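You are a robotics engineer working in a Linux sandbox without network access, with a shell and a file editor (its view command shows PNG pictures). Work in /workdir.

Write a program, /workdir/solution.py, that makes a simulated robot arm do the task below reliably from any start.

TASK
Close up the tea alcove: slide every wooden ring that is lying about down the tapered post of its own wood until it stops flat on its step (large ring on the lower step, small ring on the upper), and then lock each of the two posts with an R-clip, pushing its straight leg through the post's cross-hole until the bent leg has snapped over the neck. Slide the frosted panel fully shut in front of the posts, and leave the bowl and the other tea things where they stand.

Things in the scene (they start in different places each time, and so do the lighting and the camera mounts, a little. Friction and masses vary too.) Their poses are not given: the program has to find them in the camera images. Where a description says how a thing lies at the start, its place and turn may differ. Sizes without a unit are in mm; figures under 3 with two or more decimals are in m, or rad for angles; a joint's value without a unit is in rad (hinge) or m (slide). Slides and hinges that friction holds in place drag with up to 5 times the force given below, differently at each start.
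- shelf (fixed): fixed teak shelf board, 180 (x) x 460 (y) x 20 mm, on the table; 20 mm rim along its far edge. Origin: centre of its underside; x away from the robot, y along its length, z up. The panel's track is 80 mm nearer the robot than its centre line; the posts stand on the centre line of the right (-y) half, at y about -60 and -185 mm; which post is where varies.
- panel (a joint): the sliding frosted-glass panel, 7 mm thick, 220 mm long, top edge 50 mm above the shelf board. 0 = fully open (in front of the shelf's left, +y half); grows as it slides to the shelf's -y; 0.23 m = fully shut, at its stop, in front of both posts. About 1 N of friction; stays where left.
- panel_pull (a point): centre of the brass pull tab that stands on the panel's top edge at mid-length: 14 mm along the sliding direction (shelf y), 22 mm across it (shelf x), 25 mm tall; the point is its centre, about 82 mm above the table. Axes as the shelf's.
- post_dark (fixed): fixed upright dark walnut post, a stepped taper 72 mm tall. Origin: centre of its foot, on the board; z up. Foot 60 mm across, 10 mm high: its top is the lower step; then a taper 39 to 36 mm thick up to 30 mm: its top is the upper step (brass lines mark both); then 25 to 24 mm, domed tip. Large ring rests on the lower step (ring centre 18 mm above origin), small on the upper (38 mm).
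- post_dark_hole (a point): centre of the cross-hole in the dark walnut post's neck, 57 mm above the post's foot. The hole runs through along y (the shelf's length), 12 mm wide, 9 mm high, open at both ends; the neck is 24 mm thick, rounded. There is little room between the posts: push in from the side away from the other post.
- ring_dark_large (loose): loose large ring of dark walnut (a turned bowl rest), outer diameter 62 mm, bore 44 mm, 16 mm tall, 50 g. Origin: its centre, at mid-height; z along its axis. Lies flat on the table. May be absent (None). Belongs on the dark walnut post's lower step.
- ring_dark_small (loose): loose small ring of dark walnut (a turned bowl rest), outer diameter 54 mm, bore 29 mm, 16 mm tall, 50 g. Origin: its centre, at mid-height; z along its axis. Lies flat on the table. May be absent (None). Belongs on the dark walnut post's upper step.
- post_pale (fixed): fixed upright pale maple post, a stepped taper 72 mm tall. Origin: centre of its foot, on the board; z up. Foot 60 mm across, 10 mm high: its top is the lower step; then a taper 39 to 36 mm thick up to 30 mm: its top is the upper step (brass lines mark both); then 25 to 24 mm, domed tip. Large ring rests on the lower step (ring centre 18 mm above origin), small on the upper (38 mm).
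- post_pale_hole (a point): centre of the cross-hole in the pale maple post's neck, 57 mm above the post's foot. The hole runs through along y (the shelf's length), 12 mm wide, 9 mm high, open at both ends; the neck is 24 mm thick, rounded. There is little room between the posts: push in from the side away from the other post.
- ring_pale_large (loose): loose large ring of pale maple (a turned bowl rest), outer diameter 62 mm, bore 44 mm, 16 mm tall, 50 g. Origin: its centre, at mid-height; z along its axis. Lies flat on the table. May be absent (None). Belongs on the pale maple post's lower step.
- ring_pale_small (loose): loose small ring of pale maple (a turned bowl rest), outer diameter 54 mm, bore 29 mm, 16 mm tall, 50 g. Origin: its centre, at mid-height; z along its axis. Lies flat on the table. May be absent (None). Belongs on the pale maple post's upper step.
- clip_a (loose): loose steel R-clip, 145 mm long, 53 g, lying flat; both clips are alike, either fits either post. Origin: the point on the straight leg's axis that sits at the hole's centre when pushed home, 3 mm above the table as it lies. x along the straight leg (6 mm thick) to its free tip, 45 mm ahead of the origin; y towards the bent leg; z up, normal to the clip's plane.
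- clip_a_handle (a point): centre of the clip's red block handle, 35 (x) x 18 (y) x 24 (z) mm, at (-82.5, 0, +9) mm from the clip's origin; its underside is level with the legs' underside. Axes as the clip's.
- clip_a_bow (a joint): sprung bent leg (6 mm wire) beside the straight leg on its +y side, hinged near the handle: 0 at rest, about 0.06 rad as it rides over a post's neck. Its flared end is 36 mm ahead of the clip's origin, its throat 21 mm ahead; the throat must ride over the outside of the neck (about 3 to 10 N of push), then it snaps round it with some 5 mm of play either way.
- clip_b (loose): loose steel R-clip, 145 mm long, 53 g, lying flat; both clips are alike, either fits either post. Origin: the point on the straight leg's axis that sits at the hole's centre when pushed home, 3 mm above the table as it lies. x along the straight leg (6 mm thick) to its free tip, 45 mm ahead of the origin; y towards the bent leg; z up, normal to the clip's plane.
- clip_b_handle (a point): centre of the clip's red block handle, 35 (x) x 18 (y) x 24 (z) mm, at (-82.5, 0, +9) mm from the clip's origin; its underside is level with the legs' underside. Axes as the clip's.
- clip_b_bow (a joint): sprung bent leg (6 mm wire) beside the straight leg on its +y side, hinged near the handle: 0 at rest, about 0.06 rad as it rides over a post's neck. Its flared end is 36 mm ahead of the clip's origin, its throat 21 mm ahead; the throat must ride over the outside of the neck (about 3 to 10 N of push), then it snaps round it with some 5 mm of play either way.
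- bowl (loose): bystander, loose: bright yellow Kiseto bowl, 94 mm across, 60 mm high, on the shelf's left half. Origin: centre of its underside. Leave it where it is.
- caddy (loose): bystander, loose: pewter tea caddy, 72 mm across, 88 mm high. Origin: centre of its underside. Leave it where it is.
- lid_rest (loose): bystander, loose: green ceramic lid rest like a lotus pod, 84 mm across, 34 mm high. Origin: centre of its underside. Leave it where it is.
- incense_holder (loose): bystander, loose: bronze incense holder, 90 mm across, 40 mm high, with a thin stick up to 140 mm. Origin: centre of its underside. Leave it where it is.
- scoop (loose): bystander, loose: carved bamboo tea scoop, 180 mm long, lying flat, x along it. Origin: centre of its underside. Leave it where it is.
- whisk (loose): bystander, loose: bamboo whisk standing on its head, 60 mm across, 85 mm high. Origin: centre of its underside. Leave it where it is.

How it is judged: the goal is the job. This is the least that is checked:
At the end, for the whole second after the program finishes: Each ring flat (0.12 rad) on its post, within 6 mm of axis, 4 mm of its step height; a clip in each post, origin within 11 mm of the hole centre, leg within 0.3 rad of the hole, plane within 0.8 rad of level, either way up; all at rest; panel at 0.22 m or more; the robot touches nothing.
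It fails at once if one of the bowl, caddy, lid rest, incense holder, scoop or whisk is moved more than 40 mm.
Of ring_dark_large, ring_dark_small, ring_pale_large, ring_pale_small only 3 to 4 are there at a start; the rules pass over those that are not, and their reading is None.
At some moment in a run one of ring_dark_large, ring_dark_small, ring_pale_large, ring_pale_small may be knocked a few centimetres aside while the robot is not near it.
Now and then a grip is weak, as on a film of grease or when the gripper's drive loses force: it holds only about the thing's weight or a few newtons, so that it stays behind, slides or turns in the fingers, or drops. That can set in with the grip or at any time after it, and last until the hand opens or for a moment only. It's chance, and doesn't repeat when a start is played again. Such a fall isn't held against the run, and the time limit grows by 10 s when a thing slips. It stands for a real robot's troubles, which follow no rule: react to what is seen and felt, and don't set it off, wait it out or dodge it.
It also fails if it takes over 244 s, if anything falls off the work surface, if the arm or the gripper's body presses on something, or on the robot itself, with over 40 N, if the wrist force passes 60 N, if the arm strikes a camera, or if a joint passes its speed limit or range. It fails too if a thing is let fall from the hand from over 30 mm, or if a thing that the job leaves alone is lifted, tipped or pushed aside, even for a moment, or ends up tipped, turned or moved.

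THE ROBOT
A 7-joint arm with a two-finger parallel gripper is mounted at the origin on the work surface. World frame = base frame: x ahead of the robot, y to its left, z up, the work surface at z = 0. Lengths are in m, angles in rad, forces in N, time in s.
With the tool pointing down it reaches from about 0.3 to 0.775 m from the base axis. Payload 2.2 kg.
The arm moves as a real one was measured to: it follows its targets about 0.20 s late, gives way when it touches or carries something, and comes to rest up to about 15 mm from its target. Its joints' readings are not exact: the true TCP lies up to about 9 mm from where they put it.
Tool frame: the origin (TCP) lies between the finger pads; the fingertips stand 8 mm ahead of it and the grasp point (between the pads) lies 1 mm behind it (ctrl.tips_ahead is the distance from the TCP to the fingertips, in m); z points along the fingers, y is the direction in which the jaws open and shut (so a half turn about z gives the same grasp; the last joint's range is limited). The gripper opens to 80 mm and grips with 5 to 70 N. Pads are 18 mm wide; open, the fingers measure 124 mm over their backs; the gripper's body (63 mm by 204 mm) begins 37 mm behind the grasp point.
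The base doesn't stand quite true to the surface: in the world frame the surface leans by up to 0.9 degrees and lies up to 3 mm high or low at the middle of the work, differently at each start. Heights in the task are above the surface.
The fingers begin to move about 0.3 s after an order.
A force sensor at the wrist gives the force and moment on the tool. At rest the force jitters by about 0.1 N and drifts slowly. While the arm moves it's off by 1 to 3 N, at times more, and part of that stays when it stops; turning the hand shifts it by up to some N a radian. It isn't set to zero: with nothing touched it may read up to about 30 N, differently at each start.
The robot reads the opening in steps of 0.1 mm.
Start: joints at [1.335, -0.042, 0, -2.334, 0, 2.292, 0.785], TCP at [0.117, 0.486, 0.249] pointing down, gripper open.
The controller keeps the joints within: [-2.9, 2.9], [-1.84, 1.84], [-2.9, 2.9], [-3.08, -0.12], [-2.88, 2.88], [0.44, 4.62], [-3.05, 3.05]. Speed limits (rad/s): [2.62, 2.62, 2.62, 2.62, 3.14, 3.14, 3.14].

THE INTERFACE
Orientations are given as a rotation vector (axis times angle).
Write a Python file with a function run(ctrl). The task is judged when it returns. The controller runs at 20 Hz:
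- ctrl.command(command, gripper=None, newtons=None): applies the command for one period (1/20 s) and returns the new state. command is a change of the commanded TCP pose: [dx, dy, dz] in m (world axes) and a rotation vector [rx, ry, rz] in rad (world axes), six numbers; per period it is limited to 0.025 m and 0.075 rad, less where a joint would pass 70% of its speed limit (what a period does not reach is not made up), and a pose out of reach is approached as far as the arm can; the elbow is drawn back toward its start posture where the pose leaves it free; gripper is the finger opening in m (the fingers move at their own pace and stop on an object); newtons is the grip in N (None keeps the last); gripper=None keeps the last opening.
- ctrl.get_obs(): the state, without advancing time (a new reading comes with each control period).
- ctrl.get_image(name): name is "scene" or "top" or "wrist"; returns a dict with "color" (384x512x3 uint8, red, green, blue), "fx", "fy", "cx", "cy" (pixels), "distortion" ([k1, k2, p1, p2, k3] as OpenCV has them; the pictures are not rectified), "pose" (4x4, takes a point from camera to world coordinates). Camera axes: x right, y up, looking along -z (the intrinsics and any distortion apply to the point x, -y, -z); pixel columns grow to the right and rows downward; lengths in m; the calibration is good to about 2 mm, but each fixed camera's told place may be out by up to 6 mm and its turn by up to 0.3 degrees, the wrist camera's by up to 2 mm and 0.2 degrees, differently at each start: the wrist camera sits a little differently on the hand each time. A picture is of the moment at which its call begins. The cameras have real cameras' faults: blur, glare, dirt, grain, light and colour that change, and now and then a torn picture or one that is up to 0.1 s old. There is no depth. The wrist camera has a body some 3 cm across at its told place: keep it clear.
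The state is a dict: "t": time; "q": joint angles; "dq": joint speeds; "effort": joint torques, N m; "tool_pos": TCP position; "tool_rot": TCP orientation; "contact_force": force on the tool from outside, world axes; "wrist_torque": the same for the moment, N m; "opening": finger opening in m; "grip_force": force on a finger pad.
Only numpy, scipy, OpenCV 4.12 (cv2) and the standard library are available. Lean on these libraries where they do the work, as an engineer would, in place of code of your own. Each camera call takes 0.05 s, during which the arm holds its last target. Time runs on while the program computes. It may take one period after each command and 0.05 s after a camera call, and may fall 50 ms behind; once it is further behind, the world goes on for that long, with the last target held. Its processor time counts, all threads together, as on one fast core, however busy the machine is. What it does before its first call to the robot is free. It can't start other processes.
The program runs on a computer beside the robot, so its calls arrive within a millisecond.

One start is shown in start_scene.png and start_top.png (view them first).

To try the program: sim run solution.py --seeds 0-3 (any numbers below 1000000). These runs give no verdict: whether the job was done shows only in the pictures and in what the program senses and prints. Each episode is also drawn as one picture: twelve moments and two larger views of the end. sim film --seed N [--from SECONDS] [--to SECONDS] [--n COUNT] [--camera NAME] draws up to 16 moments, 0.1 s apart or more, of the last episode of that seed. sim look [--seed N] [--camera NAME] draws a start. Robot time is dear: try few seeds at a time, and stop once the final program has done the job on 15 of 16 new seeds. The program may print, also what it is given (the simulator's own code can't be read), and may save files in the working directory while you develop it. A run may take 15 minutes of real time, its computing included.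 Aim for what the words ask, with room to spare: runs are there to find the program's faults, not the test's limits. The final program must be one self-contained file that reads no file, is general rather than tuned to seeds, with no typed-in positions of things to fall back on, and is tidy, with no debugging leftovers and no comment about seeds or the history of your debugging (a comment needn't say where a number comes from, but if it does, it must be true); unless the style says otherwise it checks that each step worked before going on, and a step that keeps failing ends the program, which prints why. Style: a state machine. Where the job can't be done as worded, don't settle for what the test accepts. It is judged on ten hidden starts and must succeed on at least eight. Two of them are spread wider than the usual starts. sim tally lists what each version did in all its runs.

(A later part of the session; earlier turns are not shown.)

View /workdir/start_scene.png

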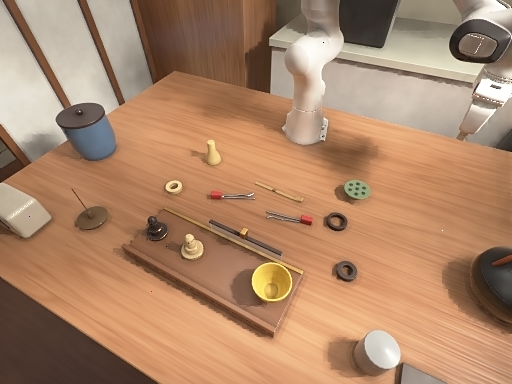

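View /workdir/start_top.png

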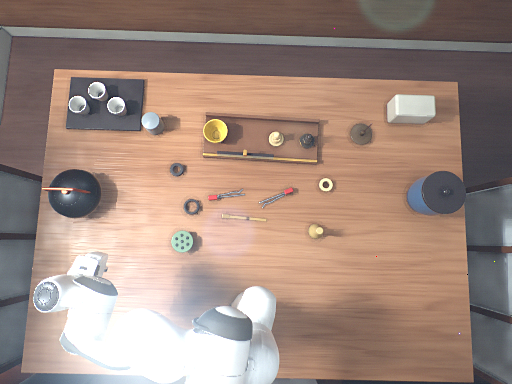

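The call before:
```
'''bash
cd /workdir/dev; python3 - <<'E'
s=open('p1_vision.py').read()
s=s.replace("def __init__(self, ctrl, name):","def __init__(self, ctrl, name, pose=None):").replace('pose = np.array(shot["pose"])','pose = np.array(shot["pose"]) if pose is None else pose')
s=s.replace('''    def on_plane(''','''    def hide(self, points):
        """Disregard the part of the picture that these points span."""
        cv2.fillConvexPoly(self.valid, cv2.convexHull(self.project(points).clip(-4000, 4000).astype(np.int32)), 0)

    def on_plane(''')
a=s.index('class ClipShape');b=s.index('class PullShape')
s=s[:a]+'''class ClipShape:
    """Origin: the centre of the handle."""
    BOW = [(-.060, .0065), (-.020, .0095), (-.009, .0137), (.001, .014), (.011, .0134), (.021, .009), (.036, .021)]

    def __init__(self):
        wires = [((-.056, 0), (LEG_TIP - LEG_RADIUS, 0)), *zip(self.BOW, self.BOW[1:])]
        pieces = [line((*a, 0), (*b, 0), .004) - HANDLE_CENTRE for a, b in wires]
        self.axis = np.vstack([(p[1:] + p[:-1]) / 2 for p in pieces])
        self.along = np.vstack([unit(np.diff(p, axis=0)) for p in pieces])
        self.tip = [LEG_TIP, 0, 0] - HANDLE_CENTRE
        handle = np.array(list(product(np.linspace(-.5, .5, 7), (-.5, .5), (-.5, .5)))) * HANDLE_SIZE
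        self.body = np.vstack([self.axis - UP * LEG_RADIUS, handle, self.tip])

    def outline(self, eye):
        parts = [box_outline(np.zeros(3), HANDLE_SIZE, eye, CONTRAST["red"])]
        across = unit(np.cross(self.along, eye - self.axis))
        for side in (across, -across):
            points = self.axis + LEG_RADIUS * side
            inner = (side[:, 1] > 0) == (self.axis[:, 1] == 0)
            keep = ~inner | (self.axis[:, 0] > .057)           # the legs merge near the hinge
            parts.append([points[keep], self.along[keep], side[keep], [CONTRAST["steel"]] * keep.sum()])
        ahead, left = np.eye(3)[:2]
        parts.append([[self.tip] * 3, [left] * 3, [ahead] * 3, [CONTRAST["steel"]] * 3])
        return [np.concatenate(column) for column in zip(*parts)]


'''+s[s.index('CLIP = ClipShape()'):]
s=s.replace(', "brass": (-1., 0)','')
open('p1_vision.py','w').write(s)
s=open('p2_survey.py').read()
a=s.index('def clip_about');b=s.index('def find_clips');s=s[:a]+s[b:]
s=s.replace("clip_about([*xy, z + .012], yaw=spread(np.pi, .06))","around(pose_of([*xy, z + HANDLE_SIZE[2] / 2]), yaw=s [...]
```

```text
clips [0.79, 0.72, 0.14]
lid rest [(1.08, array([0.292, 0.292])), (0.9, array([ 0.738, -0.347]))]
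caddy [(1.04, array([0.652, 0.383])), (0.49, array([ 0.287, -0.297]))]
incense holder [(0.91, array([ 0.738, -0.367])), (0.48, array([ 0.287, -0.318]))]
whisk [(0.83, array([ 0.295, -0.3  ])), (0.5, array([0.723, 0.49 ]))]
clips [0.73, 0.83, 0.11]
lid rest [(1.14, array([0.258, 0.243])), (0.62, array([ 0.708, -0.415]))]
caddy [(0.9, array([0.685, 0.39 ])), (0.5, array([ 0.68, -0.42]))]
incense holder [(0.79, array([ 0.713, -0.443])), (0.5, array([ 0.312, -0.22 ]))]
whisk [(0.9, array([ 0.328, -0.215])), (0.58, array([0.73 , 0.508]))]
clips [0.82, 0.75, 0.3]
lid rest [(1.17, array([0.305, 0.292])), (0.68, array([0.71 , 0.415]))]
caddy [(1.02, array([0.71 , 0.403])), (0.55, array([0.38 , 0.275]))]
incense holder [(0.88, array([ 0.695, -0.412])), (0.46, array([ 0.305, -0.255]))]
whisk [(0.74, array([ 0.307, -0.245])), (0.43, array([0.723, 0.492]))]
clips [0.77, 0.81, 0.3]
lid rest [(0.86, array([0.28 , 0.243])), (0.49, array([ 0.657, -0.445]))]
caddy [(0.73, array([0.705, 0.387])), (0.41, array([ 0.64 , -0.425]))]
incense holder [(0.61, array([ 0.662, -0.45 ])), (0.39, array([0.735, 0.5  ]))]
whisk [(0.69, array([ 0.28 , -0.255])), (0.45, array([0.723, 0.49 ]))]
/dev/vda        252G  2.7G   79G   4% /
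seed 1: ran (122.5 s, 4.15 s of it while the program computed)
  peaks (forces smoothed over 0.04 s; joint_speed as a share of its limit): {'wrist_N': 11.88, 'joint_speed': 0.55}
    key 25475
    29.1 s, SIGHT_RING: the dark large ring is not where it was
    49.8 s, SIGHT_RING: the dark small ring is not where it was
    54.2 s, SIGHT_RING: the dark small ring is not where it was
    Done after 121.1 s: rings seated, posts locked, panel shut.
seed 1 drawn, picture: /workdir/pics/film_37_1.png
1 run
STATE SURVEY 0.1
rings [(('dark', 'large'), 0.68), (('dark', 'small'), 0.63), (('pale', 'small'), 0.75), (('pale', 'large'), 0.29)] [[0.68, 0.54, 0.36, 0.12], [0.48, 0.63, 0.15, 0.43], [0.27, 0.19, 0.46, 0.75], [0.13, 0.02, 0.29, 0.31], [0.33, 0.17, 0.06, 0.26], [0.25, 0.15, 0.29, 0.25]]
clips [0.83, 0.77, 0.15]
pull 0.031 0.2416
lid rest [(1.17, array([0.3275, 0.2575])), (0.83, array([ 0.715, -0.37 ]))]
caddy [(0.88, array([0.66  , 0.4175])), (0.49, array([ 0.7475, -0.3075]))]
incense holder [(0.96, array([ 0.72  , -0.3875])), (0.52, array([ 0.295, -0.28 ]))]
whisk [(0.84, array([ 0.3025, -0.2725])), (0.57, array([0.7225, 0.495 ]))]
STATE CHOOSE 5.3
STATE MEASURE_POST 5.3
post pale [ 0.711  -0.1401  0.0196] [-0.0015 -0.0076 -0.0004] 0.7512
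STATE CHOOSE 9.9
STATE SIGHT_RING 9.9
room 0.0235 1.3
ring pale small [ 0.45   -0.3256  0.0006] [-0.0025 -0.0031  0.0006] 0.9181
room 0.025 0.7
STATE GRASP 11.9
grasped 0.0539 [-0.0008  0.0001 -0.0125 -0.7012 -0.0005  0.0001]
STATE CARRY_RING 14.6
grip [ 0.0033  0.002  -0.0102  0.     -0.0093 -0.0031] 0.6157
STATE LOWER_RING 17.2
lowered True 0.0012 [-0.0005  0.0005]
STATE CHECK_RING 20.8
seated 0.8614 0.3607 [-0.0037  0.0028  0.0106  0.     -0.0759  0.0839]
STATE CHOOSE 22.1
STATE MEASURE_POST 22.1
post dark [ 0.7068 -0.0118  0.0208] [0.0018 0.0007 0.0008] 0.496
STATE CHOOSE 26.6
STATE SIGHT_RING 26.6
room 0.026 -1.5
ring dark large [ 0.5459 -0.2813 -0.001 ] [ 0.0009  0.0012 -0.001 ] 0.3756
ring wide [ 0.5459 -0.2813 -0.001   0.      0.      0.    ] 0.3756
!! 29.1 s, SIGHT_RING: the dark large ring is not where it was
STATE SEARCH 29.1
search 0.2475 [ 0.55   -0.2825  0.      0.      0.      0.    ]
STATE SIGHT_RING 31.3
room 0.026 -1.5
ring dark large [ 0.5457 -0.2809 -0.0025] [-0.0043  0.0016 -0.0025] 0.4298
ring wide [ 0.5453 -0.2811 -0.0024  0.      0.0386 -0.0028] 0.4401
room 0.0236 -1.5
STATE GRASP 33.5
early 0.001
grasped 0.0607 [-0.0001 -0.0008 -0.0177  1.5003  0.0397 -0.0013]
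STATE CARRY_RING 36.4
grip [-0.0027  0.0019 -0.0137  0.      0.0543 -0.0072] 0.7139
STATE LOWER_RING 39.1
lowered False 0.0001 [-0.0024 -0.0003]
STATE CHECK_RING 42.6
seated 0.5533 0.3759 [ 0.0006 -0.0023  0.0106  0.     -0.0834  0.0338]
STATE CHOOSE 44.0
STATE SIGHT_RING 44.0
room 0.018 3.2832
ring dark small [ 0.5797  0.3748 -0.0004] [ 0.0047 -0.0027 -0.0004] 0.0
ring wide [ 0.5379  0.4289 -0.004   0.     -0.0076  0.0306] 0.3463
!! 49.8 s, SIGHT_RING: the dark small ring is not where it was
STATE SEARCH 49.8
search 0.1654 [0.545  0.4225 0.     0.     0.     0.    ]
STATE SIGHT_RING 52.4
room 0.0325 3.1832
ring dark small [ 0.5304  0.4275 -0.0006] [-0.0146  0.005  -0.0006] 0.2241
ring wide [ 0.5312  0.4263 -0.0025  0.     -0.0098 -0.0271] 0.2304
!! 54.2 s, SIGHT_RING: the dark small ring is not where it was
STATE SEARCH 54.2
search 0.1904 [0.5425 0.4225 0.     0.     0.     0.    ]
STATE SIGHT_RING 56.1
room 0.028 0.5
ring dark small [ 0.5315  0.4299 -0.0027] [-0.011   0.0074 -0.0027] 0.4122
ring wide [ 0.5315  0.4298 -0.0028  0.     -0.0378 -0.0429] 0.4161
room 0.0275 0.3
STATE GRASP 59.7
early 0.0013
grasped 0.0531 [-0.0012 -0.     -0.0179 -0.3021 -0.0345 -0.041 ]
STATE CARRY_RING 63.5
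grip [-0.0008  0.0015 -0.0115  0.     -0.0098  0.0006] 0.6243
STATE LOWER_RING 66.9
lowered True 0.0013 [-0.0015 -0.0001]
STATE CHECK_RING 70.8
seated 0.4129 0.3414 [ 0.0033 -0.0112  0.0102  0.     -0.107  -0.1346]
STATE CHOOSE 72.1
STATE SIGHT_CLIP 72.1
clip [ 0.4622 -0.121   0.0188 -1.6625 -0.0015  0.0039] [ 0.0047  0.0065  0.0068  0.0175 -0.0015  0.0039] 0.868
STATE GRASP 74.3
grasped 0.0175 [-0.0042 -0.0002 -0.0055  0.0019  0.0014  0.    ]
STATE CARRY_CLIP 77.0
posture (0.0, (0, 0, 0), 0.3279409287271055) (0.0, (0, 0, 0), 0.3279409287271055)
grip [-0.0084  0.002  -0.0086 -0.0179 -0.0005 -0.0015] 0.7166
grip [-0.0076  0.003  -0.0096 -0.0338 -0.0097  0.0064] 0.8263
STATE TOUCH_POST 80.0
posture (0.0, (0, 0, 0), 0.32794092872710545) (0.0, (0, 0, 0), 0.32794092872710545)
hole lift 0.0017
STATE THREAD_CLIP 83.1
grip [-0.0075  0.0028 -0.0096 -0.0324 -0.0085  0.0034] 0.8254
thread False 0 -0.0398 [ 0.0052 -0.0002  0.0577]
STATE SNAP_CLIP 85.5
snap False 0.0003
STATE CHECK_CLIP 87.8
check clip [0.0017 0.0042 0.0018] [ 0.0199 -0.1922 -0.3879] 0.4997
STATE CHOOSE 89.2
STATE SIGHT_CLIP 89.2
clip [ 0.4581  0.0978  0.0115 -0.5005  0.0004  0.004 ] [-0.0019 -0.0072 -0.0005  0.0395  0.0004  0.004 ] 0.9023
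STATE GRASP 91.3
grasped 0.0177 [-0.0045 -0.     -0.0057  0.0028  0.0014  0.0006]
STATE CARRY_CLIP 94.0
posture (0.0, (0, 0, 0), 0.07203611330248307) (0.0, (0, 0, 0), 0.07203611330248307)
grip [-0.0102  0.0022 -0.0023 -0.0106  0.0129  0.0039] 0.837
grip [-0.0105  0.0023 -0.0028 -0.0141  0.0197  0.0067] 0.7077
STATE TOUCH_POST 98.4
posture (0.0, (0, 0, 0), 0.07727222241805266) (0.0, (0, 0, 0), 0.07727222241805266)
hole lift -0.0039
STATE THREAD_CLIP 101.8
grip [-0.0106  0.0024 -0.0031 -0.0151  0.0176  0.0019] 0.7263
thread False 0 -0.0407 [0.0043 0.0006 0.0529]
STATE SNAP_CLIP 105.2
snap False 0.0002
STATE CHECK_CLIP 108.0
check clip [-0.0008  0.0019  0.    ] [ 0.0977 -0.1624 -0.4163] 0.6932
STATE CHOOSE 109.5
STATE SHUT_PANEL 109.5
pull 0.031 0.4
panel True 0.2319
pull 0.231 0.4
!! Done after 121.1 s: rings seated, posts locked, panel shut.

real	3m43.332s
user	0m0.075s
sys	0m0.027s
```

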